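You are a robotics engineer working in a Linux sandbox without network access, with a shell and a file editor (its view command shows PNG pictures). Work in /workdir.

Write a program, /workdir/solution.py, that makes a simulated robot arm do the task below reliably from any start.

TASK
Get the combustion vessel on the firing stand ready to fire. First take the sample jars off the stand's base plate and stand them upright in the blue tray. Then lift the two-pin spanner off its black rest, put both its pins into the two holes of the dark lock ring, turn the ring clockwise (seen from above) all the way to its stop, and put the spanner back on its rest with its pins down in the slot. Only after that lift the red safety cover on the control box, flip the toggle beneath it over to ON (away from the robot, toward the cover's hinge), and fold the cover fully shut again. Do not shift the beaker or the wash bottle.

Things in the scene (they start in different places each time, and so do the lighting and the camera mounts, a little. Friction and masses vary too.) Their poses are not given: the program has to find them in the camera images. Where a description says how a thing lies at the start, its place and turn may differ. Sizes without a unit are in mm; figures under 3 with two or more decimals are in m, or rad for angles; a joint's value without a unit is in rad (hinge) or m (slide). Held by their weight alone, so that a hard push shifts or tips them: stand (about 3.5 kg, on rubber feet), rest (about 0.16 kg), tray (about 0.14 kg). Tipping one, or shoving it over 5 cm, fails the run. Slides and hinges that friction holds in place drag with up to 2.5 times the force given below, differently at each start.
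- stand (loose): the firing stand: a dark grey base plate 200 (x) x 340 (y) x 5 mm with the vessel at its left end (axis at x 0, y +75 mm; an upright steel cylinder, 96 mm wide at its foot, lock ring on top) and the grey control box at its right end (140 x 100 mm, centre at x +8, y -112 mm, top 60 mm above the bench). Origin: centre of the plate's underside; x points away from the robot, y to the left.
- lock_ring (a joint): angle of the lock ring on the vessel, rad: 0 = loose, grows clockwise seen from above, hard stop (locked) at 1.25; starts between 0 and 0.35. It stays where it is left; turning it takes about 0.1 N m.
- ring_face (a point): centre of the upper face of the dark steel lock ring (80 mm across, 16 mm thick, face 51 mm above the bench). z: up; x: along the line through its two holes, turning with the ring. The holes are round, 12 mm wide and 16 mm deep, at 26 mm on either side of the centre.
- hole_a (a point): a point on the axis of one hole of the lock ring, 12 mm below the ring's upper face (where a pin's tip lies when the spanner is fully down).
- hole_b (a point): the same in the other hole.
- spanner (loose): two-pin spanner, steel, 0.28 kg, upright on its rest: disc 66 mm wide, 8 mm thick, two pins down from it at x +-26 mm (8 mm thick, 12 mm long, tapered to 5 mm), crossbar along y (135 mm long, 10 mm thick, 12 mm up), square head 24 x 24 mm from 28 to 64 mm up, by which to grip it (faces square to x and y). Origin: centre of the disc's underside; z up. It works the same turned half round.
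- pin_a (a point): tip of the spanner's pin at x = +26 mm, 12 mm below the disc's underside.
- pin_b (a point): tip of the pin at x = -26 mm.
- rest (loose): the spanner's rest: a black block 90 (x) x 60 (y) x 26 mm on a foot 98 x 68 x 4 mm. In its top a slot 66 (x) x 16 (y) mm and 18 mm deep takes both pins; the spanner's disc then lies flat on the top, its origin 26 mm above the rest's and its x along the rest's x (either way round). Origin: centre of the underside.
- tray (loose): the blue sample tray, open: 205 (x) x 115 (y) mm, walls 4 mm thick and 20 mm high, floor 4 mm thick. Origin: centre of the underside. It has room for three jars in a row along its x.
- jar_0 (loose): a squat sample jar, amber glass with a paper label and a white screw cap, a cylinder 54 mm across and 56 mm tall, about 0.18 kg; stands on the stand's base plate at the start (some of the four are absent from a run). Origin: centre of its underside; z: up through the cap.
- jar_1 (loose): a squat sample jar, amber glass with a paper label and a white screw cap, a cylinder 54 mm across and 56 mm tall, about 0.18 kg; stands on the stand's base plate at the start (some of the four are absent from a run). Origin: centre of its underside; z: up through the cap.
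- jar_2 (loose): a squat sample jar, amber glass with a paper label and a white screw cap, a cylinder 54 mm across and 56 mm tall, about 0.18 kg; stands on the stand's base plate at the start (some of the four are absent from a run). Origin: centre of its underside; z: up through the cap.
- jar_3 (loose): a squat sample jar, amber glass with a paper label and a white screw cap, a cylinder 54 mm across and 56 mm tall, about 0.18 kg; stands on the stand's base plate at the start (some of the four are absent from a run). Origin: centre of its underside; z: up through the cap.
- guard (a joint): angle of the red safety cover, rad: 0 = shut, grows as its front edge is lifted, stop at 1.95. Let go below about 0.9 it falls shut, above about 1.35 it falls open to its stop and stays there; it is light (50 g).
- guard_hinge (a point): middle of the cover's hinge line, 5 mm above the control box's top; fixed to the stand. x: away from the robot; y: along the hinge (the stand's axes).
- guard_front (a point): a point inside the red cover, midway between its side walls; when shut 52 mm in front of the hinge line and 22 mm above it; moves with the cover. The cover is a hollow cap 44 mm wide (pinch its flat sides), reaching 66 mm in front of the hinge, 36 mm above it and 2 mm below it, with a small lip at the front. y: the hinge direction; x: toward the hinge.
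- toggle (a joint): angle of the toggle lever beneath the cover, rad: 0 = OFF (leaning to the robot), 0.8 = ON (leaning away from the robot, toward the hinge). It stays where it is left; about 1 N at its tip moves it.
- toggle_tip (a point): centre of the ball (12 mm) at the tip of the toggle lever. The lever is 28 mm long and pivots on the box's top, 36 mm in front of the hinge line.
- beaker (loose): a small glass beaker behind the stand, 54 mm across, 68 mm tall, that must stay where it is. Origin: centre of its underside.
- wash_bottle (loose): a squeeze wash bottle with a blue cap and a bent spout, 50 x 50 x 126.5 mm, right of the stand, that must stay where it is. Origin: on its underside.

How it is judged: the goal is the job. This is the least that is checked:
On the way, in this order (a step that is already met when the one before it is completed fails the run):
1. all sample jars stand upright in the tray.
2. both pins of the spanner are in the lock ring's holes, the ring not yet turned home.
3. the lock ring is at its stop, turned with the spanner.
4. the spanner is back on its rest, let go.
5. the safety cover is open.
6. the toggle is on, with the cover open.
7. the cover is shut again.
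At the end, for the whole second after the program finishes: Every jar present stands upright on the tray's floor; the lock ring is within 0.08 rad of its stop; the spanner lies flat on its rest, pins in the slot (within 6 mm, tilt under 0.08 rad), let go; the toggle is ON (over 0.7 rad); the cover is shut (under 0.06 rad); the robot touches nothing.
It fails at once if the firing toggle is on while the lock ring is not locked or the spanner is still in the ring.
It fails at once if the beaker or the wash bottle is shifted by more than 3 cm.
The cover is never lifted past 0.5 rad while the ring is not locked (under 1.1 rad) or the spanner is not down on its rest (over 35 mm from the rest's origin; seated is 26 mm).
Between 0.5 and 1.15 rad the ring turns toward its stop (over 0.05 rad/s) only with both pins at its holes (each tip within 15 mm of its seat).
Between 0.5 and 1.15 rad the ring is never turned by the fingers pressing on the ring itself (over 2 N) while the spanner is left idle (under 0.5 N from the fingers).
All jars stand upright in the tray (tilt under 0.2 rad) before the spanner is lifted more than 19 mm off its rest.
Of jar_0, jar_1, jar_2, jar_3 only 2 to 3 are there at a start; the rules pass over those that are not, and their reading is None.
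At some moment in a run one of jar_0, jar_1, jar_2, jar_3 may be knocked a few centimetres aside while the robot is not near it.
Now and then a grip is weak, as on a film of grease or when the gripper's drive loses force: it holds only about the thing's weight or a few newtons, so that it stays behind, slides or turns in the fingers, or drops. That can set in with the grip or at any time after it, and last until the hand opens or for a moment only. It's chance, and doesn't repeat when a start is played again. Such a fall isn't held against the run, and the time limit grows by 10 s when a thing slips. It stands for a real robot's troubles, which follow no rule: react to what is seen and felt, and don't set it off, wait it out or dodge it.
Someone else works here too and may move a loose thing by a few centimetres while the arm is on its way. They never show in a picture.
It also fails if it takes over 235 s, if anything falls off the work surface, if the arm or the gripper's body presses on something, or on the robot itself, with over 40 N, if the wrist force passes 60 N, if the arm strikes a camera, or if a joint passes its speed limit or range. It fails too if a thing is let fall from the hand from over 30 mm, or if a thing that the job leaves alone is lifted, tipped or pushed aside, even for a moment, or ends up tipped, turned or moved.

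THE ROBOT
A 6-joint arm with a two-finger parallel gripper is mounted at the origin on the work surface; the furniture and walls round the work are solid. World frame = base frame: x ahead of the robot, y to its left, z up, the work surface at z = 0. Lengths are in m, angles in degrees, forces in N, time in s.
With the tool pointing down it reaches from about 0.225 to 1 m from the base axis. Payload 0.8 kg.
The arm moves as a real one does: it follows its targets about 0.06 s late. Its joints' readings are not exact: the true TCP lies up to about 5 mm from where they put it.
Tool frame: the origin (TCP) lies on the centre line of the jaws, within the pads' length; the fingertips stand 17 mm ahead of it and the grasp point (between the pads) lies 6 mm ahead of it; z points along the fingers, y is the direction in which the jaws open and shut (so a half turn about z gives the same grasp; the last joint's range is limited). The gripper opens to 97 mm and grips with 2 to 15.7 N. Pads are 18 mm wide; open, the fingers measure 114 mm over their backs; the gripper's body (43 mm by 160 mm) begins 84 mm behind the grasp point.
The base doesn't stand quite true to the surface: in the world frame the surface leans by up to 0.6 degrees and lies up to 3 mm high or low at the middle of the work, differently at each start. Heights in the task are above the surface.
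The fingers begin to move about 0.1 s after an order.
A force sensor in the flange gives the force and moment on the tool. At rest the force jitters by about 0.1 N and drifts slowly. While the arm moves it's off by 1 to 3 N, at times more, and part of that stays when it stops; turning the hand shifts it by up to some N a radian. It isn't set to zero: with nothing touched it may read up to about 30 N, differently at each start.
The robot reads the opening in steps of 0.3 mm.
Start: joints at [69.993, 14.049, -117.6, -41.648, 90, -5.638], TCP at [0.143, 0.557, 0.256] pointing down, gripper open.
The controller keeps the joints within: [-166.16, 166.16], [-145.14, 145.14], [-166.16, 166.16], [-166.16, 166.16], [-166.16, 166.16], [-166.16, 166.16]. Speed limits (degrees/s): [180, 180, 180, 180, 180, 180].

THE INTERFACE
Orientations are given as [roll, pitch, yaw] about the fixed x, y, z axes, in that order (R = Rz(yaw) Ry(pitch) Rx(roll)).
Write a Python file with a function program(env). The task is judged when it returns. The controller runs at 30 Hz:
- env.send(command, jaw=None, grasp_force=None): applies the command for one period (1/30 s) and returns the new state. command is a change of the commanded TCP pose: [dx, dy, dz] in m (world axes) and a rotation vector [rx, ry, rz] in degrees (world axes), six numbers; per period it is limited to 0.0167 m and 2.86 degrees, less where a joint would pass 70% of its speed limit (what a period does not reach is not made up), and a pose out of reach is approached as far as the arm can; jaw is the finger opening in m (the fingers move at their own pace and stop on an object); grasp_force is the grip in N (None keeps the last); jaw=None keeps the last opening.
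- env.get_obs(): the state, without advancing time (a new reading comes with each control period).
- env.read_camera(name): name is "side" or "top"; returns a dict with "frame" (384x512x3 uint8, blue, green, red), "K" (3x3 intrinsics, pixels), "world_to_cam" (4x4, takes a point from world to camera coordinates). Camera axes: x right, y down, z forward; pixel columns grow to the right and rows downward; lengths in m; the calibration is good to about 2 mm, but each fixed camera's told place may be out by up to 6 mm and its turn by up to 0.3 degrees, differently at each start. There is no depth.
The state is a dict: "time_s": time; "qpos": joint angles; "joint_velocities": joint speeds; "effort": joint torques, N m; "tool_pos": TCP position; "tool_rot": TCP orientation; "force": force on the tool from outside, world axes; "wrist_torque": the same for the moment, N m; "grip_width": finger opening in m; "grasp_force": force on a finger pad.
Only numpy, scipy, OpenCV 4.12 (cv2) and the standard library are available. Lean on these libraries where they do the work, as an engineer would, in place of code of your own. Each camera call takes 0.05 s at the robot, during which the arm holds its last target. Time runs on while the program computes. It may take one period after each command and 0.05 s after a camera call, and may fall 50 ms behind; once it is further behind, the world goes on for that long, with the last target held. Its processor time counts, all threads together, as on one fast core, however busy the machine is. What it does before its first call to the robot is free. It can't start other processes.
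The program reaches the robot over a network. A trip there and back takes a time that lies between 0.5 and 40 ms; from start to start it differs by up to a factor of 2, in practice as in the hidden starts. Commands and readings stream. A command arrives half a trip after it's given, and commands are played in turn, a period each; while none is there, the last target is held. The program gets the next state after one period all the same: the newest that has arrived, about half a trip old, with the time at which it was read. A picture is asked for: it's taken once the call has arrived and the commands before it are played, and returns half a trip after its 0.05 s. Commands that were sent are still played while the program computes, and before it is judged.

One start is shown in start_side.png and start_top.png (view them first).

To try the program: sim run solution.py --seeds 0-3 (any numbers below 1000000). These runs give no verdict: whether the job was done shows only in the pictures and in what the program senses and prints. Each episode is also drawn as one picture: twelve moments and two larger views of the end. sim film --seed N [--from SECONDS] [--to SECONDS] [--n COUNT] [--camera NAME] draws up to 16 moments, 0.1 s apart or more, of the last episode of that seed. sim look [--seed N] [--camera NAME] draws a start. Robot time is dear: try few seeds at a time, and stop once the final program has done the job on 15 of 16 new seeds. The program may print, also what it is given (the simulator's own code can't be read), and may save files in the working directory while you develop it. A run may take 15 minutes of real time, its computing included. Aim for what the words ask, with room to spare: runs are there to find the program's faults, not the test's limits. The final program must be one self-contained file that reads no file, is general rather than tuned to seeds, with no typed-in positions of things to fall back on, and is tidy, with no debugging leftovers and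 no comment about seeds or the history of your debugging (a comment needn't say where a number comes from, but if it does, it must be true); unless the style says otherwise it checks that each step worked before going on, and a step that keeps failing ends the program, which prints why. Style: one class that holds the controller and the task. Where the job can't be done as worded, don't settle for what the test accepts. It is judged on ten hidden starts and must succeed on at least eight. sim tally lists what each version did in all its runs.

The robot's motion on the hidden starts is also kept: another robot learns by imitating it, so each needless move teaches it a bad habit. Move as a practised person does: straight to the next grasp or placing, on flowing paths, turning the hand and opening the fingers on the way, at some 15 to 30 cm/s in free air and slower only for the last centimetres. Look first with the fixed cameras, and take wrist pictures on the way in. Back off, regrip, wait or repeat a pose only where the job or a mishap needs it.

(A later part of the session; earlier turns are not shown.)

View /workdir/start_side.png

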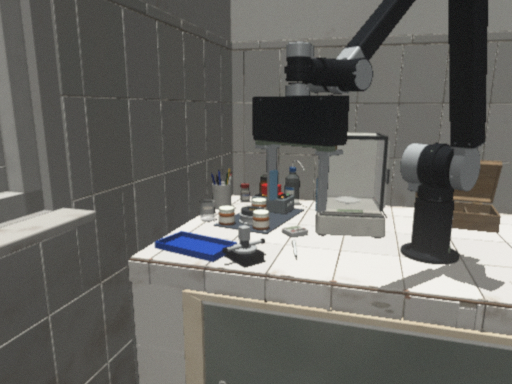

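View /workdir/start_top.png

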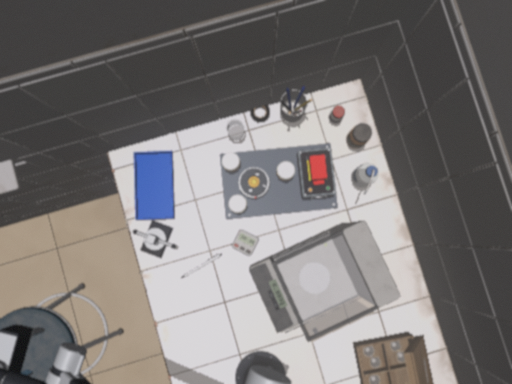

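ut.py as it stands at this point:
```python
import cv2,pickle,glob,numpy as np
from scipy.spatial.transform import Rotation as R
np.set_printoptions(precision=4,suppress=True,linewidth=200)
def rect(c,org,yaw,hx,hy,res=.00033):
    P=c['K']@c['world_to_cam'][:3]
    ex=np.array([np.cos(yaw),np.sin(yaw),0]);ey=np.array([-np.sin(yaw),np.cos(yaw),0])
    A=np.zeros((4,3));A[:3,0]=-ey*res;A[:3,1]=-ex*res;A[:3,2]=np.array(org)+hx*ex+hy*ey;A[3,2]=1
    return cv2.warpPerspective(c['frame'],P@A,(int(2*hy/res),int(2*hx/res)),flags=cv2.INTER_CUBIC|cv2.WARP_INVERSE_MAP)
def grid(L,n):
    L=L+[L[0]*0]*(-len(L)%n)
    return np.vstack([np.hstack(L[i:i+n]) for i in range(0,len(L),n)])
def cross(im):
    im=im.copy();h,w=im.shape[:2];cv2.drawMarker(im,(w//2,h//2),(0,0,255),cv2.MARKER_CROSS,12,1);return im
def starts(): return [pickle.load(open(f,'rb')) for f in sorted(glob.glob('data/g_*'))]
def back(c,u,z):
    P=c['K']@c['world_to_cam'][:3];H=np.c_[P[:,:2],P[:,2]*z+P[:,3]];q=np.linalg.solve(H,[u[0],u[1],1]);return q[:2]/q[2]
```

```bash
cd /workdir; cat > solution.py <<'E'
"""Get the combustion vessel on the firing stand ready to fire.

Things are found by fitting their outlines to the top camera's picture. The same
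pictures show the bright top plate of the gripper, which ties the camera to the arm.
Plans are made in the camera's world frame and converted to the arm's when sent.

A thing's pose is (x, y, yaw). The hand's pose is (x, y, z, yaw, lean), where lean tips
the wrist toward the tool's x axis, about the line along which the jaws shut.
Units: m, rad, N, s.
"""
from collections import deque
from types import SimpleNamespace

import cv2
import numpy as np
from scipy.ndimage import gaussian_filter1d, maximum_filter
from scipy.spatial.distance import cdist
from scipy.spatial.transform import Rotation

RATE = 30
FREE_SPEED, NEAR_SPEED, TOUCH_SPEED = 0.27, 0.12, 0.025
TURN_SPEED = np.radians(75)
FIRM_GRIP, LIGHT_GRIP = 15.7, 4.0
TRIES = 4
KEEP = np.nan  # an axis that a move leaves as it is

FINGERTIP = 0.017
JAR_RADIUS, JAR_HEIGHT, JAR_JAW = 0.027, 0.056, 0.074
JAR_GRIP = 0.039  # TCP above the jar's underside
PLATE_TOP, TRAY_FLOOR, REST_TOP, RING_TOP, BOX_TOP = 0.005, 0.004, 0.026, 0.051, 0.060
TRAY_INSIDE = np.array([0.0985, 0.0535])  # half sizes
HEAD_WIDTH, HEAD_TOP, PIN_LENGTH, SPANNER_JAW = 0.024, 0.064, 0.012, 0.050
SPANNER_GRIP = 0.047  # TCP above the disc's underside
COVER_WIDTH, COVER_JAW, COVER_STOP = 0.044, 0.066, 1.95
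RING_TRAVEL = 1.25

# In the stand's frame.
VESSEL = np.array([0.0, 0.075])
HINGE = np.array([0.050, -0.112, 0.065])
HOLES_LOCKED = -np.pi / 2  # direction of the line through the holes, ring at its stop

GREY, WARM = 0, 1  # picture channels: brightness, and red minus blue


def turn(angle):
    c, s = np.cos(angle), np.sin(angle)
    return np.array([[c, -s], [s, c]])


def to_world(pose, xy):
    return np.asarray(xy) @ turn(pose[2]).T + pose[:2]


def to_local(pose, xy):
    return (np.asarray(xy) - pose[:2]) @ turn(pose[2])


def nearest_half_turn(angle, near):
    return near + (angle - near + np.pi / 2) % np.pi - np.pi / 2


def hand_rotation(poses):
    poses = np.asarray(poses)
    roll = np.full(poses.shape[:-1], np.pi)
    return Rotation.from_euler("xyz", np.stack([roll, poses[..., 4], poses[..., 3]], -1))


# An outline is an array of edge points, one per row: x, y, outward normal (2), height
# when it faces the camera, height when it faces away, channel, sign of the step outward.
def box_edges(size, heights, channel, sign, centre=(0, 0), step=0.005):
    rows = []
    for axis in (0, 1):
        half = size[1 - axis] / 2 - 0.004
        for side in (-1, 1):
            for along in np.linspace(-half, half, int(2 * half / step) + 1):
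                point, normal = np.zeros(2), np.zeros(2)
                point[axis], point[1 - axis], normal[axis] = side * size[axis] / 2, along, side
                rows.append([*(point + centre), *normal, *heights, channel, sign])
    return np.array(rows)


def round_edges(radius, heights, channel, sign, centre=(0, 0), count=32):
    angles = np.arange(count) * 2 * np.pi / count
    normals = np.c_[np.cos(angles), np.sin(angles)]
    return np.c_[radius * normals + centre, normals, np.tile([*heights, channel, sign], (count, 1))]


def make_outlines():
    rest = box_edges((0.096, 0.066), (0, 0.004), GREY, 1, step=0.003)
    disc = round_edges(0.033, (0.034, 0.034), GREY, -1, count=60)
    knobs = [round_edges(0.006, (0.038, 0.038), GREY, 1, (0, y), 12) for y in (-0.061, 0.061)]
    marker = box_edges((0.038, 0.148), (0, 0), GREY, -1, step=0.003)
    case = np.vstack([box_edges((0.180, 0.172), (0.3, 0.3), GREY, -1, step=0.015),
                      box_edges((0.200, 0.192), (0.3, 0.3), GREY, 1, step=0.015)])
    wall = box_edges((0.0, 0.6), (0, 0), GREY, -1, step=0.015) if False else np.array(
        [[0, y, 1, 0, 0, 0, GREY, -1] for y in np.linspace(-0.3, 0.3, 50)])
    return SimpleNamespace(
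        stand=np.vstack([box_edges((0.2, 0.34), (0, PLATE_TOP), GREY, 1, step=0.01),
                         round_edges(0.0167, (RING_TOP, RING_TOP), WARM, -1, VESSEL)]),
        tray=box_edges((0.205, 0.115), (0, 0.02), WARM, 1, step=0.008),
        rest=rest[abs(rest[:, 0]) > 0.024],
        spanner=np.vstack([disc[abs(disc[:, 2]) > 0.55], *knobs]),
        jar=round_edges(JAR_RADIUS, (0.0605, 0.0605), GREY, -1),
        marker=marker[abs(marker[:, 1]) > 0.035],
        balance=case[case[:, 3] > -0.5],
        wall=wall)


OUTLINES = make_outlines()
MARKER_HEIGHT, MARKER_SKEW = 0.149, np.radians(-1.2)


class FiringPrep:
    def __init__(self, env):
        self.env = env
        self.obs = env.get_obs()
        self.command = self.hand()
        self.sent = Rotation.from_euler("xyz", self.obs["tool_rot"], degrees=True)
        self.queue = np.zeros((0, 5))  # the coming periods' changes of the command
        self.jaw, self.grip = None, FIRM_GRIP
        self.forces = deque([self.wrench()], maxlen=10)
        self.speed = 0.0
        self.sightings = []  # marker position, its offset in the picture, uncertainty
        self.fixtures = []
        self.view = None
        self.stand = self.tray = self.rest = None
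        self.jars = []
        self.level = 0.0

    # ------------------------------------------------------------------ motion

    def hand(self):
        _, lean, yaw = np.radians(self.obs["tool_rot"])
        return np.array([*self.obs["tool_pos"], yaw, lean])

    def wrench(self):
        return np.r_[self.obs["force"], self.obs["wrist_torque"]]

    def felt(self, count=2):
        return np.mean(list(self.forces)[-count:], axis=0)

    def goal(self):
        return self.command + self.queue.sum(0)

    def tick(self):
        """Play one period of the queued motion."""
        step = self.queue[0].copy() if len(self.queue) else np.zeros(5)
        self.queue = self.queue[1:]
        excess = max(np.linalg.norm(step[:3]) / 0.014, np.linalg.norm(step[3:]) / np.radians(2.8))
        if excess > 1:
            self.enqueue([step * (1 - 1 / excess)])
            step /= excess
        self.command = self.command + step
        rotation = hand_rotation(self.command)
        before = self.obs["tool_pos"]
        self.obs = self.env.send(np.r_[step[:3], (rotation * self.sent.inv()).as_rotvec(degrees=True)],
                                 jaw=self.jaw, grasp_force=self.grip)
        self.sent = rotation
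        self.speed = np.linalg.norm(self.obs["tool_pos"] - before) * RATE
        self.forces.append(self.wrench())

    def enqueue(self, steps):
        self.queue = np.pad(self.queue, ((0, max(0, len(steps) - len(self.queue))), (0, 0)))
        self.queue[:len(steps)] += steps

    def aim(self, target, speed=FREE_SPEED, turn_speed=TURN_SPEED):
        """Blend a smooth stroke into the queued motion, so that it ends at target."""
        delta = np.nan_to_num(np.asarray(target, float) - self.goal())
        length, angle = np.linalg.norm(delta[:3]), np.linalg.norm(delta[3:])
        cruise = max(length / speed, angle / turn_speed)
        ramp = min(0.1 + 1.1 * speed, 0.1 + np.sqrt(max(length, 0.1 * angle)))
        profile = np.convolve(np.ones(max(1, int(np.ceil(cruise * RATE)))),
                              np.hanning(int(ramp * RATE) + 2)[1:-1])
        self.enqueue(np.outer(profile / profile.sum(), delta))

    def aim_height(self, z, speed=FREE_SPEED):
        self.aim([KEEP, KEEP, z, KEEP, KEEP], speed)

    def play(self, until=lambda: False):
        """Play the queued motion; True if until() came true before its end."""
        while not until():
            if not len(self.queue):
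                return False
            self.tick()
        return True

    def hold(self, seconds, until=lambda: False):
        for _ in range(round(seconds * RATE)):
            if until():
                return True
            self.tick()
        return until()

    def halt(self):
        """Drop the queued motion and stay where the arm is."""
        self.queue = np.zeros((0, 5))
        self.enqueue([np.r_[self.obs["tool_pos"] - self.command[:3], 0, 0]])

    def way_left(self):
        left = self.queue.sum(0)
        return max(np.linalg.norm(left[:2]), 0.1 * np.linalg.norm(left[3:]))

    def travel(self, plan, clear, looks=(), abort=lambda: False):
        """Arch over to just above the pose plan(), with the TCP at least at height clear.

        A picture is taken, and the plan renewed, at each distance in looks. Returns the pose,
        with the last of the way still queued so that the descent blends in; None if aborted.
        """
        top = clear + 0.012
        if self.goal()[2] < top:
            self.aim_height(top)
        self.play(lambda: self.command[2] > clear - 0.012 or abort())
        target = plan()
        if abort():
            return None
        self.aim([*target[:2], top, *target[3:]])
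        for distance in looks:
            self.play(lambda: self.way_left() <= distance + 1e-6 or abort())
            if abort():
                return None
            self.look()
            target = plan()
            self.aim([*target[:2], KEEP, *target[3:]])
        self.play(lambda: self.way_left() < 0.006 or abort())
        return None if abort() else target

    def reach_down(self, z):
        """Lower the open hand to height z; False if a finger lands on something."""
        zero = self.felt(8)
        self.aim_height(z, NEAR_SPEED)
        if self.play(lambda: self.felt(1)[2] - zero[2] > 7):
            self.halt()
            return False
        return True

    def touch_down(self, first, last, force=4.0):
        """Lower the hand briskly to height first, then creep to last; True on contact."""
        zero = self.felt(10)
        self.aim_height(first, NEAR_SPEED)
        self.play(lambda: self.command[2] < first + 0.004 or self.felt()[2] - zero[2] > 2 * force)
        self.aim_height(last, TOUCH_SPEED)
        touched = self.play(lambda: self.felt()[2] - zero[2] > force)
        self.queue = np.zeros((0, 5))
        return touched

    def close_on(self, width, force):
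        """Shut the fingers, taking a picture meanwhile; True if they hold something that wide."""
        self.jaw, self.grip = 0.0, force
        self.hold(0.15)
        self.look()
        self.hold(1.0, lambda: self.obs["grasp_force"] > 0.8 * force
                  and self.obs["grip_width"] < width + 0.002)
        return self.holds(width) and self.obs["grasp_force"] > 0.6 * force

    def holds(self, width):
        return abs(self.obs["grip_width"] - width) < 0.004

    def release(self, opening):
        start = self.obs["grip_width"]
        self.jaw = opening
        self.hold(0.8, lambda: self.obs["grip_width"] > min(start + 0.004, opening - 0.002))

    # ---------------------------------------------------------------- geometry

    @staticmethod
    def arm_balls(poses, opening):
        """Balls that fill the hand and the arm up to the elbow: centres per pose, and radii."""
        poses = np.atleast_2d(poses)
        parts = [(x, side * (opening / 2 + 0.0043), z, 0.005)
                 for x in (-0.0045, 0.0045) for side in (-1, 1) for z in (0.012, 0, -0.015, -0.03, -0.05)]
        parts += [(x, y, z, 0.013) for x in (-0.012, 0.012) for y in np.linspace(-0.07, 0.07, 8)
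                  for z in (-0.085, -0.139)]
        parts += [(0, 0, z, 0.022) for z in (-0.17, -0.195, -0.22)]
        parts = np.array(parts)
        rotations = hand_rotation(poses).as_matrix()
        hand = poses[:, None, :3] + parts[:, :3] @ rotations.transpose(0, 2, 1)

        up, axis = np.array([0, 0, 1.0]), -rotations[:, :, 2]
        flange = poses[:, :3] + 0.1941 * axis
        swing = np.arctan2(flange[:, 1], flange[:, 0]) - np.arcsin(0.0565 / np.hypot(*flange[:, :2].T))
        out = np.c_[np.cos(swing), np.sin(swing), 0 * swing]
        left = np.cross(up, out)
        link = np.cross(left, axis)
        wrist = flange - 0.1476 * link / np.linalg.norm(link, axis=1, keepdims=True)
        radius, rise = (wrist * out).sum(1), wrist[:, 2] - 0.2455
        span = np.hypot(radius, rise)
        slope = np.arctan2(rise, radius) + np.arccos(
            np.clip((0.4905 ** 2 + span ** 2 - 0.4089 ** 2) / (2 * 0.4905 * span), -1, 1))
        elbow = (0.4905 * np.cos(slope)[:, None] * out + 0.0115 * left
                 + (0.2455 + 0.4905 * np.sin(slope))[:, None] * up)
        limbs = [(flange, wrist, 7, 0.022), (wrist, wrist - 0.095 * left, 6, 0.030),
                 (wrist - 0.045 * left, elbow, 18, 0.022)]
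        centres = [hand] + [np.linspace(a, b, count, axis=1) for a, b, count, _ in limbs]
        radii = [parts[:, 3]] + [np.full(count, r) for _, _, count, r in limbs]
        return np.concatenate(centres, axis=1), np.concatenate(radii)

    def obstacles(self, skip=None):
        """Upright solids near the work as (pose, half sizes, corner radius, height)."""
        def on_stand(centre, *solid):
            return (np.r_[to_world(self.stand, centre), self.stand[2]], *solid)

        solids = [on_stand(VESSEL, (0, 0), 0.048, 0.036), on_stand(VESSEL, (0, 0), 0.040, RING_TOP),
                  on_stand((0.008, -0.112), (0.07, 0.05), 0, BOX_TOP),
                  on_stand((0.019, -0.112), (0.035, 0.022), 0, 0.101),
                  (self.rest, (0, 0), 0.017, REST_TOP + HEAD_TOP),
                  (self.rest, (0.049, 0.034), 0, 0.034), (self.rest, (0, 0.061), 0.007, 0.045)]
        solids += [(np.r_[jar, 0], (0, 0), JAR_RADIUS, PLATE_TOP + JAR_HEIGHT) for jar in self.jars
                   if skip is None or np.linalg.norm(jar - skip) > JAR_RADIUS]
        return solids

    def beaker_zone(self):
        """The glass beaker hardly shows, so the fingers keep out of the strip behind the stand."""
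        return [(np.r_[to_world(self.stand, (0.165, 0.05)), self.stand[2]], (0.05, 0.2), 0, 0.07)]

    def clearance(self, poses, opening, solids):
        """The least gap between the robot and the solids, for each pose of the hand."""
        centres, radii = self.arm_balls(poses, opening)
        gap = np.full(len(centres), np.inf)
        for pose, half, corner, height in solids:
            beyond = np.abs(to_local(pose, centres[..., :2].reshape(-1, 2))) - half
            flat = np.hypot(*np.maximum(beyond, 0).T) + np.minimum(np.maximum(*beyond.T), 0) - corner
            flat, above = flat.reshape(centres.shape[:2]), centres[..., 2] - height
            distance = (np.hypot(np.maximum(flat, 0), np.maximum(above, 0))
                        + np.minimum(np.maximum(flat, above), 0))
            gap = np.minimum(gap, (distance - radii).min(1))
        return gap

    def crowding(self, poses, opening, solids=()):
        """How far each pose falls short of the room wanted round the hand and the arm."""
        return (np.maximum(0, 0.010 - self.clearance(poses, opening, solids))
                + np.maximum(0, 0.018 - self.clearance(poses, opening, self.fixtures)))

    def height_to_clear(self, start, end, reach, skip=None):
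        """Height of the tallest thing within reach of the straight way from start to end."""
        way = np.linspace(start[:2], end[:2], 25)
        tallest = 0.022  # the tray's walls, and small things lying on the bench
        for pose, half, corner, height in self.obstacles(skip):
            gaps = np.hypot(*np.maximum(np.abs(to_local(pose, way)) - half, 0).T) - corner
            if gaps.min() < reach:
                tallest = max(tallest, height)
        return tallest

    def camera_offset(self, point):
        """Where the top camera sees a point, less where the arm's readings put it."""
        if not self.sightings:
            return np.zeros(2)
        places, offsets, noise = (np.array(column) for column in zip(*self.sightings))

        def covariance(a, b):
            slopes = np.array([0.008, 0.008, 0.003])
            a, b = a - places.mean(0), b - places.mean(0)
            return (0.008 ** 2 + (a * slopes) @ (b * slopes).T
                    + 0.0006 ** 2 * np.exp(-cdist(a[:, :2], b[:, :2], "sqeuclidean") / 0.2 ** 2))

        weights = np.linalg.solve(covariance(places, places) + np.diag(noise ** 2), offsets)
        return (covariance(np.array([point[:3]]), places) @ weights)[0]

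    def for_arm(self, pose):
        return np.r_[pose[:2] - self.camera_offset(pose), pose[2:]]

    def for_camera(self, pose):
        return np.r_[pose[:2] + self.camera_offset(pose), pose[2:]]

    # ------------------------------------------------------------------ vision

    def picture(self, name):
        shot = self.env.read_camera(name)
        self.obs = self.env.get_obs()
        blue, green, red = cv2.split(shot["frame"].astype(np.float32))
        channels = [cv2.GaussianBlur(c, (0, 0), 0.6) for c in ((blue + green + red) / 3, red - blue)]
        return SimpleNamespace(frame=shot["frame"], channels=channels, slopes={},
                               matrix=shot["K"] @ shot["world_to_cam"][:3], focal=shot["K"][0, 0],
                               eye=np.linalg.inv(shot["world_to_cam"])[:3, 3], hidden=None)

    @staticmethod
    def project(view, points):
        pixels = points @ view.matrix[:, :3].T + view.matrix[:, 3]
        return (pixels[..., :2] / pixels[..., 2:]).astype(np.float32)

    @staticmethod
    def unproject(view, pixel, z):
        m = view.matrix
        point = np.linalg.solve(np.c_[m[:, :2], m[:, 2] * z + m[:, 3]], [*pixel, 1])
        return point[:2] / point[2]

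    def mask_of(self, view, centres, radii):
        mask = np.zeros(view.frame.shape[:2], np.uint8)
        depths = centres @ view.matrix[2, :3] + view.matrix[2, 3]
        for pixel, size in zip(self.project(view, centres), view.focal * radii / depths):
            cv2.circle(mask, (round(pixel[0]), round(pixel[1])), round(size), 1, -1)
        return mask

    def sample(self, view, image, points, smooth=True):
        pixels = self.project(view, points)
        values = cv2.remap(image, pixels.reshape(-1, pixels.shape[-2], 2), None,
                           cv2.INTER_CUBIC if smooth else cv2.INTER_NEAREST, borderMode=cv2.BORDER_REPLICATE)
        return values.reshape(pixels.shape[:-1])

    @staticmethod
    def place_outline(view, outline, pose):
        xy, normals = to_world(pose, outline[:, :2]), outline[:, 2:4] @ turn(pose[2]).T
        facing = ((view.eye[:2] - xy) * normals).sum(1) > 0
        return np.c_[xy, np.where(facing, outline[:, 4], outline[:, 5])], np.c_[normals, 0 * facing]

    @staticmethod
    def edge_directions(view, channel):
        """The picture's gradient, levelled off so that faint and strong edges count alike."""
        if channel not in view.slopes:
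            gx, gy = (cv2.Sobel(view.channels[channel], cv2.CV_32F, *d, scale=1 / 8) for d in ((1, 0), (0, 1)))
            scale = (1 - view.hidden) / (cv2.magnitude(gx, gy) + 8)
            view.slopes[channel] = [np.pad(g * scale, 300) for g in (gx, gy)]
        return view.slopes[channel]

    def match(self, view, outline, pose, reach):
        """How well the outline fits when shifted by up to reach pixels each way from pose."""
        points, normals = self.place_outline(view, outline, pose)
        pixels = self.project(view, points)
        across = self.project(view, points + 0.005 * normals) - pixels
        across *= outline[:, 7:] / np.linalg.norm(across, axis=1, keepdims=True)
        size = 2 * reach + 1
        score = np.zeros((size, size), np.float32)
        for (u, v), direction, channel in zip(np.rint(pixels).astype(int) + 300 - reach, across, outline[:, 6]):
            for slope, weight in zip(self.edge_directions(view, int(channel)), direction):
                cv2.scaleAdd(slope[v:v + size, u:u + size], float(weight), score, score)
        return score / len(outline)

    def shifted(self, view, outline, pose, pixels):
        z = outline[:, 4:6].mean()
        return np.r_[self.unproject(view, self.project(view, np.r_[pose[:2], z]) + pixels, z), pose[2]]

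    def search(self, view, outline, guess, reach, sweep):
        """The best match within reach pixels and sweep radians of guess, refined."""
        step = 0.008 / np.linalg.norm(outline[:, :2], axis=1).max()
        best, found = -np.inf, guess
        for yaw in guess[2] + np.linspace(-sweep, sweep, 2 * int(sweep / step) + 1):
            pose = np.r_[guess[:2], yaw]
            _, score, _, pixel = cv2.minMaxLoc(self.match(view, outline, pose, reach))
            if score > best:
                best, found = score, self.shifted(view, outline, pose, np.array(pixel) - reach)
        return self.refine(view, outline, found)

    def refine(self, view, outline, pose, rim=False):
        """Pull the outline onto the nearest edges.

        Returns the pose, the share of the outline in sight, and the share of that which fits.
        With rim, an edge is taken where the brightness has fallen by a fifth, which does not
        depend on what lies beyond a thin dark rim.
        """
        pose, rows = np.array(pose, float), np.arange(len(outline))
        pitch = 0.0005
        along = np.arange(-24, 25) * pitch
        for reach in (0.007, 0.005, 0.004):
            points, normals = self.place_outline(view, outline, pose)
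            lines = points[:, None] + along[:, None] * normals[:, None]
            profiles = outline[:, 7:] * np.where(outline[:, 6:7] == GREY,
                                                 *(self.sample(view, c, lines) for c in view.channels))
            slopes = gaussian_filter1d(profiles, 1.5, order=1, axis=1)
            peak = np.argmax(np.where(abs(along) <= reach, slopes, -np.inf), axis=1)
            a, b, c = (slopes[rows, peak + k] for k in (-1, 0, 1))
            offsets = along[peak] + pitch * np.clip((a - c) / np.minimum(2 * (a - 2 * b + c), -1e-6), -1, 1)
            seen = self.sample(view, view.hidden, points, smooth=False) == 0
            good = seen & (b > 1.2) & (b >= np.maximum(a, c))
            if rim:
                level = 0.8 * profiles[rows, np.maximum(peak - 10, 0)]
                inside = (profiles < level[:, None]) & (np.arange(len(along)) <= peak[:, None] + 4)
                last = np.minimum(len(along) - 1 - np.argmax(inside[:, ::-1], axis=1), len(along) - 2)
                a, b = profiles[rows, last], profiles[rows, last + 1]
                offsets = along[last] + pitch * np.clip((level - a) / np.maximum(b - a, 1e-3), 0, 1)
                good &= (level < -90) & (b > level)
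            arms = points[:, :2] - pose[:2]
            jacobian = np.c_[normals[:, :2], arms[:, 0] * normals[:, 1] - arms[:, 1] * normals[:, 0]]
            change = np.zeros(3)
            for scale in (0.004, 0.002, 0.001, 0.001):
                weighted = jacobian.T * good / (1 + ((offsets - jacobian @ change) / scale) ** 2)
                change = np.linalg.solve(weighted @ jacobian + np.diag([0.05, 0.05, 1e-4]), weighted @ offsets)
            pose += change
        fits = good & (abs(offsets - jacobian @ change) < 0.002)
        firmness = np.linalg.eigvalsh(normals[fits, :2].T @ normals[fits, :2])[0]
        return SimpleNamespace(pose=pose, seen=seen.mean(), fit=fits.sum() / max(seen.sum(), 1), firm=firmness > 5)

    def follow(self, view, outline, pose):
        """The pose of a thing seen before; the old one if too much of it is hidden."""
        near = self.refine(view, outline, pose)
        if near.fit < 0.7:
            far = self.search(view, outline, pose, 22, 0.35)
            if far.fit * far.seen > near.fit * near.seen + 0.1:
                near = far
        return near.pose if near.firm and near.seen > 0.5 and near.fit > 0.6 else pose

    def sight_marker(self, view, hand):
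        """Note where the gripper's top plate shows against where the arm's readings put it."""
        rotation = hand_rotation(hand).as_matrix()
        flat = OUTLINES.marker
        skew = turn(-MARKER_SKEW).T
        centre = hand[:3] - MARKER_HEIGHT * rotation[:, 2]
        points, normals = (flat[:, k:k + 2] @ skew @ rotation[:, :2].T for k in (0, 2))
        heights = centre[2] + points[:, 2]
        outline = np.c_[points[:, :2], normals[:, :2], heights, heights, flat[:, 6:]]
        guess = np.r_[self.for_camera(centre)[:2], 0]
        guess = self.shifted(view, outline, guess, np.array(cv2.minMaxLoc(self.match(view, outline, guess, 7))[3]) - 7)
        found = self.refine(view, outline, guess, rim=True)
        if found.firm and found.fit > 0.55 and abs(found.pose[2]) < 0.04:
            self.sightings.append((centre, found.pose[:2] - centre[:2], 0.0006 + 0.05 * self.speed))
        return found

    def find_jars(self, view):
        """The white caps in sight, and the jars known from before that the arm now hides."""
        centre, reach = np.r_[(self.stand[:2] + self.tray[:2]) / 2, 0], 100
        score = self.match(view, OUTLINES.jar, centre, reach)
        jars = []
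        for pixel in np.argwhere((score == maximum_filter(score, 9)) & (score > 0.4)):
            found = self.refine(view, OUTLINES.jar, self.shifted(view, OUTLINES.jar, centre, pixel[::-1] - reach))
            cap = np.c_[to_world(found.pose, 0.65 * OUTLINES.jar[:, :2]), OUTLINES.jar[:, 4]]
            white = np.median(self.sample(view, view.channels[GREY], cap)) > 95
            apart = np.linalg.norm(found.pose[:2] - self.rest[:2]) > 0.04
            if found.firm and found.seen > 0.7 and found.fit > 0.6 and white and apart:
                jars.append(found.pose[:2])
        for jar in self.jars:
            rim, _ = self.place_outline(view, OUTLINES.jar, np.r_[jar, 0])
            hidden = self.sample(view, view.hidden, rim, smooth=False).mean() > 0.1
            if hidden and all(np.linalg.norm(jar - other) > 0.045 for other in jars):
                jars.append(jar)
        return jars

    def ring_angle(self, view):
        """The lock ring's angle, from its white index mark and its holes; None if hidden."""
        angles = np.arange(-0.2, RING_TRAVEL + 0.25, 0.01)
        directions = self.stand[2] + HOLES_LOCKED + RING_TRAVEL - angles
        centre = to_world(self.stand, VESSEL)

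        def spots(offset, radii, z):
            rays = np.c_[np.cos(directions + offset), np.sin(directions + offset)]
            xy = centre + np.array(radii)[:, None, None] * rays
            return np.concatenate([xy, np.full((*xy.shape[:2], 1), z)], axis=2)

        mark = spots(-np.pi / 2, (0.028, 0.031, 0.034), RING_TOP)
        holes = spots(0, (-0.026, 0.026), RING_TOP - 0.008)
        if self.sample(view, view.hidden, mark, smooth=False).any():
            return None
        light = (self.sample(view, view.channels[GREY], mark).mean(0)
                 + 0.5 * self.sample(view, view.channels[GREY], holes).sum(0))
        light = gaussian_filter1d(light, 5)
        return angles[np.argmax(light)] if light.max() - np.median(light) > 12 else None

    def cover_angle(self):
        """The cover's angle: the one whose shape best matches the red in the side camera."""
        view = self.picture("side")
        _, green, red = cv2.split(view.frame.astype(np.float32))
        reds = ((red > 2 * green) & (red > 80)).astype(np.float32)
        angles, scores = np.linspace(0, COVER_STOP, 14), []
        for angle in angles:
            corners = [self.cover_point(angle, front, up, side)
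                       for front in (-0.004, 0.066) for up in (-0.002, 0.036) for side in (-0.022, 0.022)]
            shape = np.zeros_like(reds)
            cv2.fillConvexPoly(shape, cv2.convexHull(np.rint(self.project(view, np.array(corners))).astype(np.int32)), 1)
            x, y, w, h = cv2.boundingRect(shape.astype(np.uint8))
            scores.append(cv2.matchTemplate(reds[y - 3:y + h + 3, x - 3:x + w + 3], shape[y:y + h, x:x + w],
                                            cv2.TM_CCORR).max())
        return angles[np.argmax(scores)]

    def top_view(self):
        """A picture from above, with the arm masked out and the hand's place in it noted."""
        view = self.picture("top")
        hand = self.hand()
        centres, radii = self.arm_balls(self.for_camera(hand), self.obs["grip_width"])
        view.hidden = self.mask_of(view, centres[0, -34:], radii[-34:] + 0.004)
        if self.speed < 0.1 and self.stand is not None:
            self.sight_marker(view, hand)
        view.hidden, view.slopes = self.mask_of(view, centres[0], radii + 0.006), {}
        self.view = view
        return view

    def survey(self):
        """Find everything in a first picture."""
        view = self.top_view()
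        middle = np.r_[self.unproject(view, np.array(view.frame.shape[1::-1]) / 2, 0), 0]

        def find(name, outline, guess, reach, sweep):
            found = self.search(view, outline, guess, reach, sweep)
            found = self.search(view, outline, found.pose, 4, 0.1)
            if found.fit < 0.55:
                raise RuntimeError(f"the {name} is not to be seen")
            return found.pose

        self.stand = find("stand", OUTLINES.stand[::2], middle, 80, 0.5)
        self.tray = find("tray", OUTLINES.tray[::2], middle, 140, np.pi / 2)
        self.rest = find("spanner", np.vstack([OUTLINES.rest[::3], OUTLINES.spanner[::2]]), self.tray, 75, np.pi / 2)
        wall = self.search(view, OUTLINES.wall, np.r_[to_world(self.stand, (0.25, 0)), 0], 50, 0.5)
        balance = self.search(view, OUTLINES.balance, np.r_[self.stand[:2] / 2, 0], 90, 0.8)
        if wall.fit > 0.5:
            self.fixtures.append((np.r_[to_world(wall.pose, (0.5, 0)), wall.pose[2]], (0.5, 2), 0, 2))
        if balance.fit > 0.5:
            self.fixtures.append((np.r_[to_world(balance.pose, (0, -0.03)), balance.pose[2]], (0.102, 0.126), 0, 0.305))
        self.update(view)

    def update(self, view):
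        self.stand = self.follow(view, OUTLINES.stand, self.stand)
        self.tray = self.follow(view, OUTLINES.tray, self.tray)
        self.rest = self.follow(view, np.vstack([OUTLINES.rest, OUTLINES.spanner]) if self.spanner_home
                                else OUTLINES.rest, self.rest)
        self.jars = self.find_jars(view)
        angle = self.ring_angle(view)
        self.ring = self.ring if angle is None else angle

    spanner_home, ring = True, None

    def look(self):
        self.update(self.top_view())

    # -------------------------------------------------------------------- jars

    def in_tray(self, jar):
        return (np.abs(to_local(self.tray, jar)) < TRAY_INSIDE - JAR_RADIUS + 0.004).all()

    def loose_jars(self):
        return [jar for jar in self.jars if not self.in_tray(jar)]

    def jar_grasp(self, jar):
        """The grasp with room for the fingers and the arm that turns and leans the hand least."""
        poses = np.array([[*jar, PLATE_TOP + JAR_GRIP, yaw, lean]
                          for lean in np.radians([0, 12, 20, 28]) for yaw in np.radians(np.arange(-80, 120, 10))])
        cost = (200 * self.crowding(poses, JAR_JAW, self.obstacles(jar) + self.beaker_zone()) + poses[:, 4]
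                + 0.2 * abs(poses[:, 3] - self.goal()[3]) + 0.15 * abs(poses[:, 3] - self.tray_yaw()))
        return poses[np.argmin(cost)]

    def tray_yaw(self):
        return nearest_half_turn(self.tray[2], 0)

    def free_spots(self, count):
        """Places in the tray for count more jars, with the widest gaps all round."""
        grid = np.array([(x, y) for x in np.linspace(-0.066, 0.066, 23) for y in (-0.018, -0.009, 0, 0.009, 0.018)])
        spots = to_world(self.tray, grid)
        room = np.minimum((TRAY_INSIDE - JAR_RADIUS - abs(grid)).min(1), 0.02)
        for jar in filter(self.in_tray, self.jars):
            room = np.minimum(room, np.linalg.norm(spots - jar, axis=1) - 2 * JAR_RADIUS)
        gaps = (cdist(spots, spots) - 2 * JAR_RADIUS).astype(np.float32)
        room = room.astype(np.float32)
        score = room
        if count > 1:
            score = pairs = np.minimum(np.minimum.outer(room, room), gaps)
        if count > 2:
            score = np.minimum(np.minimum(pairs[:, :, None], pairs[:, None]), pairs)
        return spots[list(np.unravel_index(np.argmax(score), score.shape))]

    def jar_placing(self, spots, lean):
        """Of the spots, fill first the one farthest from the stand's middle that the hand can reach."""
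        poses = np.array([[*spot, TRAY_FLOOR + JAR_GRIP, yaw, lean]
                          for spot in spots for yaw in np.radians(np.arange(-80, 120, 10))])
        cost = (200 * self.crowding(poses, JAR_JAW, self.obstacles()) + 0.3 * abs(poses[:, 3] - self.goal()[3])
                - 2 * np.linalg.norm(poses[:, :2] - self.stand[:2], axis=1))
        return poses[np.argmin(cost)]

    def pick_jar(self):
        jar = min(self.loose_jars(), key=lambda j: np.linalg.norm(j - self.tray[:2]))
        grasp = self.jar_grasp(jar)

        def plan():
            nonlocal jar, grasp
            jar = min(self.loose_jars() or [jar], key=lambda j: np.linalg.norm(j - jar))
            if np.linalg.norm(jar - grasp[:2]) > 0.004:
                grasp = self.jar_grasp(jar)
            return self.for_arm(np.r_[jar, grasp[2:]])

        self.jaw = JAR_JAW
        clear = self.height_to_clear(self.command, jar, 0.06) + FINGERTIP + 0.012
        target = self.travel(plan, clear, (0.12,) if self.sightings else (0.12, 0))
        if not (self.reach_down(target[2]) and self.close_on(2 * JAR_RADIUS, FIRM_GRIP)):
            return False
        self.jars = [other for other in self.jars if np.linalg.norm(other - jar) > JAR_RADIUS]
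        return True

    def place_jar(self):
        count, lean = self.jar_count - sum(map(self.in_tray, self.jars)), self.command[4]
        placing = self.jar_placing(self.free_spots(count), lean)

        def plan():
            nonlocal placing
            spots = self.free_spots(count)
            if cdist([placing[:2]], spots).min() > 0.004:
                placing = self.jar_placing(spots, lean)
            return self.for_arm(placing)

        def lost():
            return not self.holds(2 * JAR_RADIUS)

        clear = self.height_to_clear(self.command, placing, JAR_RADIUS + 0.012) + JAR_GRIP + 0.014
        target = self.travel(plan, clear, (0.07,), lost)
        if target is None or not self.touch_down(target[2] + 0.006, target[2] - 0.012) or lost():
            return False
        self.release(JAR_JAW)
        self.jars.append(placing[:2])
        self.look()
        return True

    def stand_back(self):
        """After a mishap: open the hand, take it up and aside, and look afresh."""
        self.queue = np.zeros((0, 5))
        self.release(max(self.jaw, JAR_JAW))
        self.aim_height(0.16)
        self.play(lambda: self.command[2] > 0.11)
        self.aim([*(self.tray[:2] + self.rest[:2]) / 2 + (-0.12, 0.08), 0.17, KEEP, 0])
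        self.play()
        self.hold(0.2)
        self.look()

    def clear_jars(self):
        self.jar_count, failures = len(self.jars), 0
        while sum(map(self.in_tray, self.jars)) < self.jar_count:
            if not (self.loose_jars() and self.pick_jar() and self.place_jar()):
                failures += 1
                if failures > TRIES:
                    raise RuntimeError("a jar could not be brought to the tray")
                self.stand_back()

    # ----------------------------------------------------------------- spanner

    def least_lean(self, poses, opening, near=0.0):
        """The lean closest to near that leaves the arm room at all the poses."""
        leans = np.radians(np.arange(0, 36, 4))
        trials = np.array([[*pose[:4], lean] for lean in leans for pose in poses])
        crowding = self.crowding(trials, opening).reshape(len(leans), -1).max(1)
        return leans[np.argmin(200 * crowding + abs(leans - near))]

    def ring_pose(self, angle):
        yaw = self.stand[2] + HOLES_LOCKED + RING_TRAVEL - angle + np.pi / 2
        return np.r_[to_world(self.stand, VESSEL), RING_TOP + SPANNER_GRIP, yaw]

    def rest_pose(self):
        return np.r_[self.rest[:2], REST_TOP + SPANNER_GRIP, nearest_half_turn(self.rest[2] + np.pi / 2, 1.2)]

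    def pick_spanner(self):
        lean = self.least_lean([self.ring_pose(0), self.ring_pose(RING_TRAVEL)], HEAD_WIDTH)
        self.jaw = max(self.jaw, SPANNER_JAW)
        clear = REST_TOP + HEAD_TOP + FINGERTIP + 0.010
        target = self.travel(lambda: self.for_arm(np.r_[self.rest_pose(), lean]), clear, (0.09,))
        self.jaw = SPANNER_JAW
        return self.reach_down(target[2]) and self.close_on(HEAD_WIDTH, FIRM_GRIP)

    def lock_ring(self):
        lean = self.command[4]
        if not self.pick_spanner():
            raise RuntimeError("no spanner")
        lean = self.command[4]
        self.spanner_home = False
        clear = 0.061 + PIN_LENGTH + SPANNER_GRIP + 0.010
        target = self.travel(lambda: self.for_arm(np.r_[self.ring_pose(self.ring), lean]), clear, (0.12, 0))
        self.touch_down(target[2] + PIN_LENGTH + 0.006, target[2] - 0.008, 6)
        print("seat", self.obs["tool_pos"][2] - target[2], self.ring)
        if self.obs["tool_pos"][2] - target[2] > 0.006:
            raise RuntimeError("not in")
        self.aim_height(self.obs["tool_pos"][2] + 0.001)
        zero = self.felt(8)
        self.aim([KEEP, KEEP, KEEP, self.ring_pose(RING_TRAVEL + 0.2)[3], KEEP], turn_speed=0.5)
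        print("stop", self.play(lambda: self.felt()[5] - zero[5] > 0.45), self.hand()[3] - self.ring_pose(RING_TRAVEL)[3])
        self.queue = np.zeros((0, 5))
        self.aim([KEEP, KEEP, KEEP, self.ring_pose(RING_TRAVEL)[3], KEEP])
        self.play()
        target = self.travel(lambda: self.for_arm(np.r_[self.rest_pose(), lean]), clear, (0.10,))
        self.touch_down(target[2] + PIN_LENGTH + 0.004, target[2] - 0.008, 6)
        print("rest", self.obs["tool_pos"][2] - target[2], self.ring)
        self.release(SPANNER_JAW)
        self.spanner_home = True
        self.look()

    # -------------------------------------------------------- cover and toggle

    def cover_point(self, angle, front=0.052, up=0.022, side=0.0):
        x, z = turn(-angle) @ (-front, up)
        return np.r_[to_world(self.stand, HINGE[:2] + (x, side)), HINGE[2] + z]

    def cover_pose(self, angle, lean):
        ahead = np.r_[np.sin(lean) * turn(self.stand[2])[:, 0], np.cos(lean)]
        return np.r_[self.cover_point(angle) + 0.006 * ahead, self.stand[2], lean]

    def swing_cover(self, start, end, leans):
        count = int(abs(end - start) / 1.3 * RATE)
        shares = (1 - np.cos(np.linspace(0, np.pi, count))) / 2
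        poses = [self.cover_pose(start + s * (end - start), leans[0] + s * (leans[1] - leans[0])) for s in shares]
        self.enqueue(np.diff(poses, axis=0))
        self.play()

    def fire(self):
        shut = self.least_lean([self.cover_pose(0, 0)], COVER_JAW)
        wide = self.least_lean([self.cover_pose(COVER_STOP, shut) + (0.003, 0, 0, 0, 0)], COVER_JAW, shut)
        self.jaw = COVER_JAW
        target = self.travel(lambda: self.for_arm(self.cover_pose(0, shut)), 0.135, (0.12,))
        print(shut, wide, self.reach_down(target[2]), self.close_on(COVER_WIDTH, LIGHT_GRIP), self.cover_angle())
        self.swing_cover(0, 1.7, (shut, wide))
        self.release(COVER_JAW)

        def toggle(x, z):
            return self.for_arm(np.r_[to_world(self.stand, (HINGE[0] - 0.036 + x, HINGE[1])), z, self.stand[2], shut])

        self.aim(toggle(-0.036, 0.12))
        self.play(lambda: self.way_left() < 0.04)
        self.jaw = 0.0
        self.play(lambda: self.way_left() < 0.01)
        print("cover", self.cover_angle())
        self.reach_down(0.096)
        self.hold(0.5, lambda: self.obs["grip_width"] < 0.003)
        self.look()
        zero = self.felt(4)
        self.aim(toggle(0.012, 0.096), 0.035)
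        print("toggle", self.play(lambda: (self.felt() - zero)[:2] @ turn(self.stand[2])[:, 0] < -6),
              to_local(self.stand, self.for_camera(self.hand())[:2]))
        self.queue = np.zeros((0, 5))
        self.aim(toggle(-0.012, 0.1))
        self.jaw = COVER_JAW
        self.hold(1, lambda: self.obs["grip_width"] > 0.035)
        self.look()
        self.aim(self.for_arm(self.cover_pose(COVER_STOP, wide)), NEAR_SPEED)
        self.play()
        print(self.close_on(COVER_WIDTH, LIGHT_GRIP))
        self.swing_cover(COVER_STOP, 0.03, (wide, shut))
        self.release(COVER_JAW)
        self.aim_height(0.16)
        self.play()
        print("cover", self.cover_angle())

    def run(self):
        self.survey()
        self.clear_jars()
        self.lock_ring()
        self.fire()


def program(env):
    try:
        FiringPrep(env).run()
    except RuntimeError as reason:
        print("Stopped:", reason)
E
cat > off.py <<'E'
from ut import *
import solution as S, time
class Env:
    def __init__(s,o,t,side=None): s.o,s.t,s.s=o,t,side
    def get_obs(s): return s.o
    def read_camera(s,n): return s.t if n=='top' else s.s
def draw(r,k=2):
    v=r.view;im=v.frame.copy();im[v.hidden>0]=im[v.hidden>0]//2+np.array([0,60,0],np.uint8);im=cv2.resize(im,None,fx=k,fy=k,interpolation=cv2.INTER_CUBIC)
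    O=S.OUTLINES
    for m,p in [(O.stand,r.stand),(O.tray,r.tray),(O.rest,r.rest)]+[(O.jar,np.r_[j[:2],0]) for j in r.jars]:
        for u in r.project(v,r.place_outline(v,m,p)[0]): cv2.circle(im,tuple(np.rint((u+.5)*k-.5).astype(int)),1,(0,0,255),-1)
    for p,h,c,z in r.fixtures:
        q=S.to_world(p,np.array([[1,1],[1,-1],[-1,-1],[-1,1]])*h);cv2.polylines(im,[np.rint((r.project(v,np.c_[q,[z*(z<1)]*4])+.5)*k).astype(np.int32)],True,(0,255,255))
    return im[int(70*k):int(360*k),int(90*k):int(430*k)]
if __name__=='__main__':
    L=[]
    for d in starts():
        r=S.FiringPrep(Env(d['obs'],d['top'][0],d['side'][0]));t=time.process_time()
        try:r.survey()
        except RuntimeError as e: print(e);continue
        t1=time.process_time();r.look();t2=time.process_time()
        g=[r.jar_grasp(j) for j in r.jars];t3=time.process_time();r.free_spots(3);t4=time.process_time()
        print('%.2f %.3f %.3f %.3f'%(t1-t,t2-t1,(t3-t2)/len(g),t4-t3),len(r.jars),'ring %.2f'%r.ring,[f[0].round(3) for f in r.fixtures],r.cover_angle(),[(*np.degrees(x[3:]).round().tolist(),round(1e3*r.clearance(x,S.JAR_JAW,r.obstacles(x[:2]))[0]),round(1e3*r.clearance(x,S.JAR_JAW,r.fixtures)[0])) for x in g],np.degrees([r.least_lean([r.ring_pose(0)],.024),r.least_lean([r.cover_pose(0,0)],.06)]))
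        L.append(draw(r,1.4))
    cv2.imwrite('t.png',grid(L,4))
E
OMP_NUM_THREADS=1 OPENBLAS_NUM_THREADS=1 python3 off.py
```

View /workdir/t.png

```text
0.83 0.295 0.012 0.008 3 ring 0.27 [array([1.275, 0.184, 0.257]), array([ 0.31, -0.19,  0.4 ])] 0.0 [(30.0, 0.0, 38, 88), (70.0, 0.0, 17, 27), (-10.0, 12.0, 14, 25)] [ 4. 24.]
0.41 0.271 0.008 0.067 2 ring 0.08 [array([1.289, 0.102, 0.258]), array([ 0.306, -0.182,  0.401])] 0.0 [(70.0, 12.0, 21, 20), (90.0, 0.0, 16, 38)] [ 0. 28.]
0.43 0.175 0.011 0.008 3 ring 0.09 [array([1.241, 0.289, 0.265]), array([ 0.305, -0.195,  0.404])] 0.0 [(90.0, 0.0, 16, 54), (70.0, 0.0, 23, 59), (80.0, 28.0, 8, 18)] [0. 8.]
0.41 0.106 0.009 0.007 3 ring 0.34 [array([1.266, 0.226, 0.26 ]), array([ 0.311, -0.19 ,  0.401])] 0.0 [(-10.0, 0.0, 14, 82), (70.0, 20.0, 18, 27), (0.0, 0.0, 11, 18)] [ 0. 12.]
the tray is not to be seen
0.42 0.097 0.008 0.006 2 ring 0.21 [array([1.282, 0.117, 0.256]), array([ 0.304, -0.186,  0.398])] 0.0 [(30.0, 0.0, 40, 60), (110.0, 0.0, 29, 61)] [ 0. 28.]
0.41 0.079 0.011 0.007 3 ring 0.34 [array([1.293, 0.101, 0.265]), array([ 0.302, -0.196,  0.407])] 0.0 [(60.0, 0.0, 27, 49), (0.0, 0.0, 10, 29), (70.0, 20.0, 18, 20)] [ 0. 16.]
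0.43 0.093 0.007 0.007 1 ring 0.10 [array([1.244, 0.296, 0.263]), array([ 0.302, -0.195,  0.407])] 0.0 [(0.0, 0.0, 13, 90)] [0. 4.]
0.39 0.080 0.008 0.004 3 ring 0.29 [array([1.247, 0.266, 0.259]), array([ 0.3  , -0.194,  0.4  ])] 0.0 [(0.0, 0.0, 15, 79), (60.0, 0.0, 29, 35), (0.0, 0.0, 13, 23)] [0. 4.]
0.40 0.089 0.009 0.008 4 ring 0.24 [array([1.267, 0.225, 0.26 ]), array([ 0.309, -0.188,  0.402])] 0.0 [(10.0, 0.0, 85, 14), (50.0, 0.0, 39, 52), (70.0, 20.0, 14, 23), (-10.0, 0.0, 16, 19)] [0. 8.]
0.41 0.161 0.009 0.007 3 ring 0.08 [array([1.262, 0.179, 0.266]), array([ 0.293, -0.192,  0.403])] 0.0 [(-10.0, 0.0, 14, 72), (-10.0, 12.0, 11, 49), (50.0, 20.0, 27, 22)] [ 0. 20.]
0.41 0.325 0.016 0.009 3 ring 0.07 [array([1.286, 0.128, 0.258]), array([ 0.303, -0.191,  0.404])] 0.0 [(40.0, 0.0, 37, 55), (60.0, 12.0, 28, 21), (90.0, 0.0, 13, 38)] [ 0. 20.]
the tray is not to be seen
0.59 0.090 0.008 0.007 3 ring 0.01 [array([1.293, 0.116, 0.259]), array([ 0.312, -0.188,  0.401])] 0.0 [(60.0, 0.0, 19, 62), (110.0, 0.0, 25, 46), (40.0, 20.0, 25, 21)] [ 0. 28.]
0.45 0.125 0.012 0.051 3 ring 0.22 [array([1.239, 0.299, 0.266]), array([ 0.299, -0.185,  0.408])] 0.0 [(80.0, 0.0, 14, 74), (70.0, 0.0, 26, 59), (0.0, 0.0, 14, 20)] [0. 8.]
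0.54 0.084 0.011 0.187 3 ring 0.15 [array([1.269, 0.187, 0.261]), array([ 0.301, -0.191,  0.408])] 0.0 [(40.0, 0.0, 38, 71), (70.0, 0.0, 15, 40), (0.0, 12.0, 15, 36)] [ 0. 16.]
```

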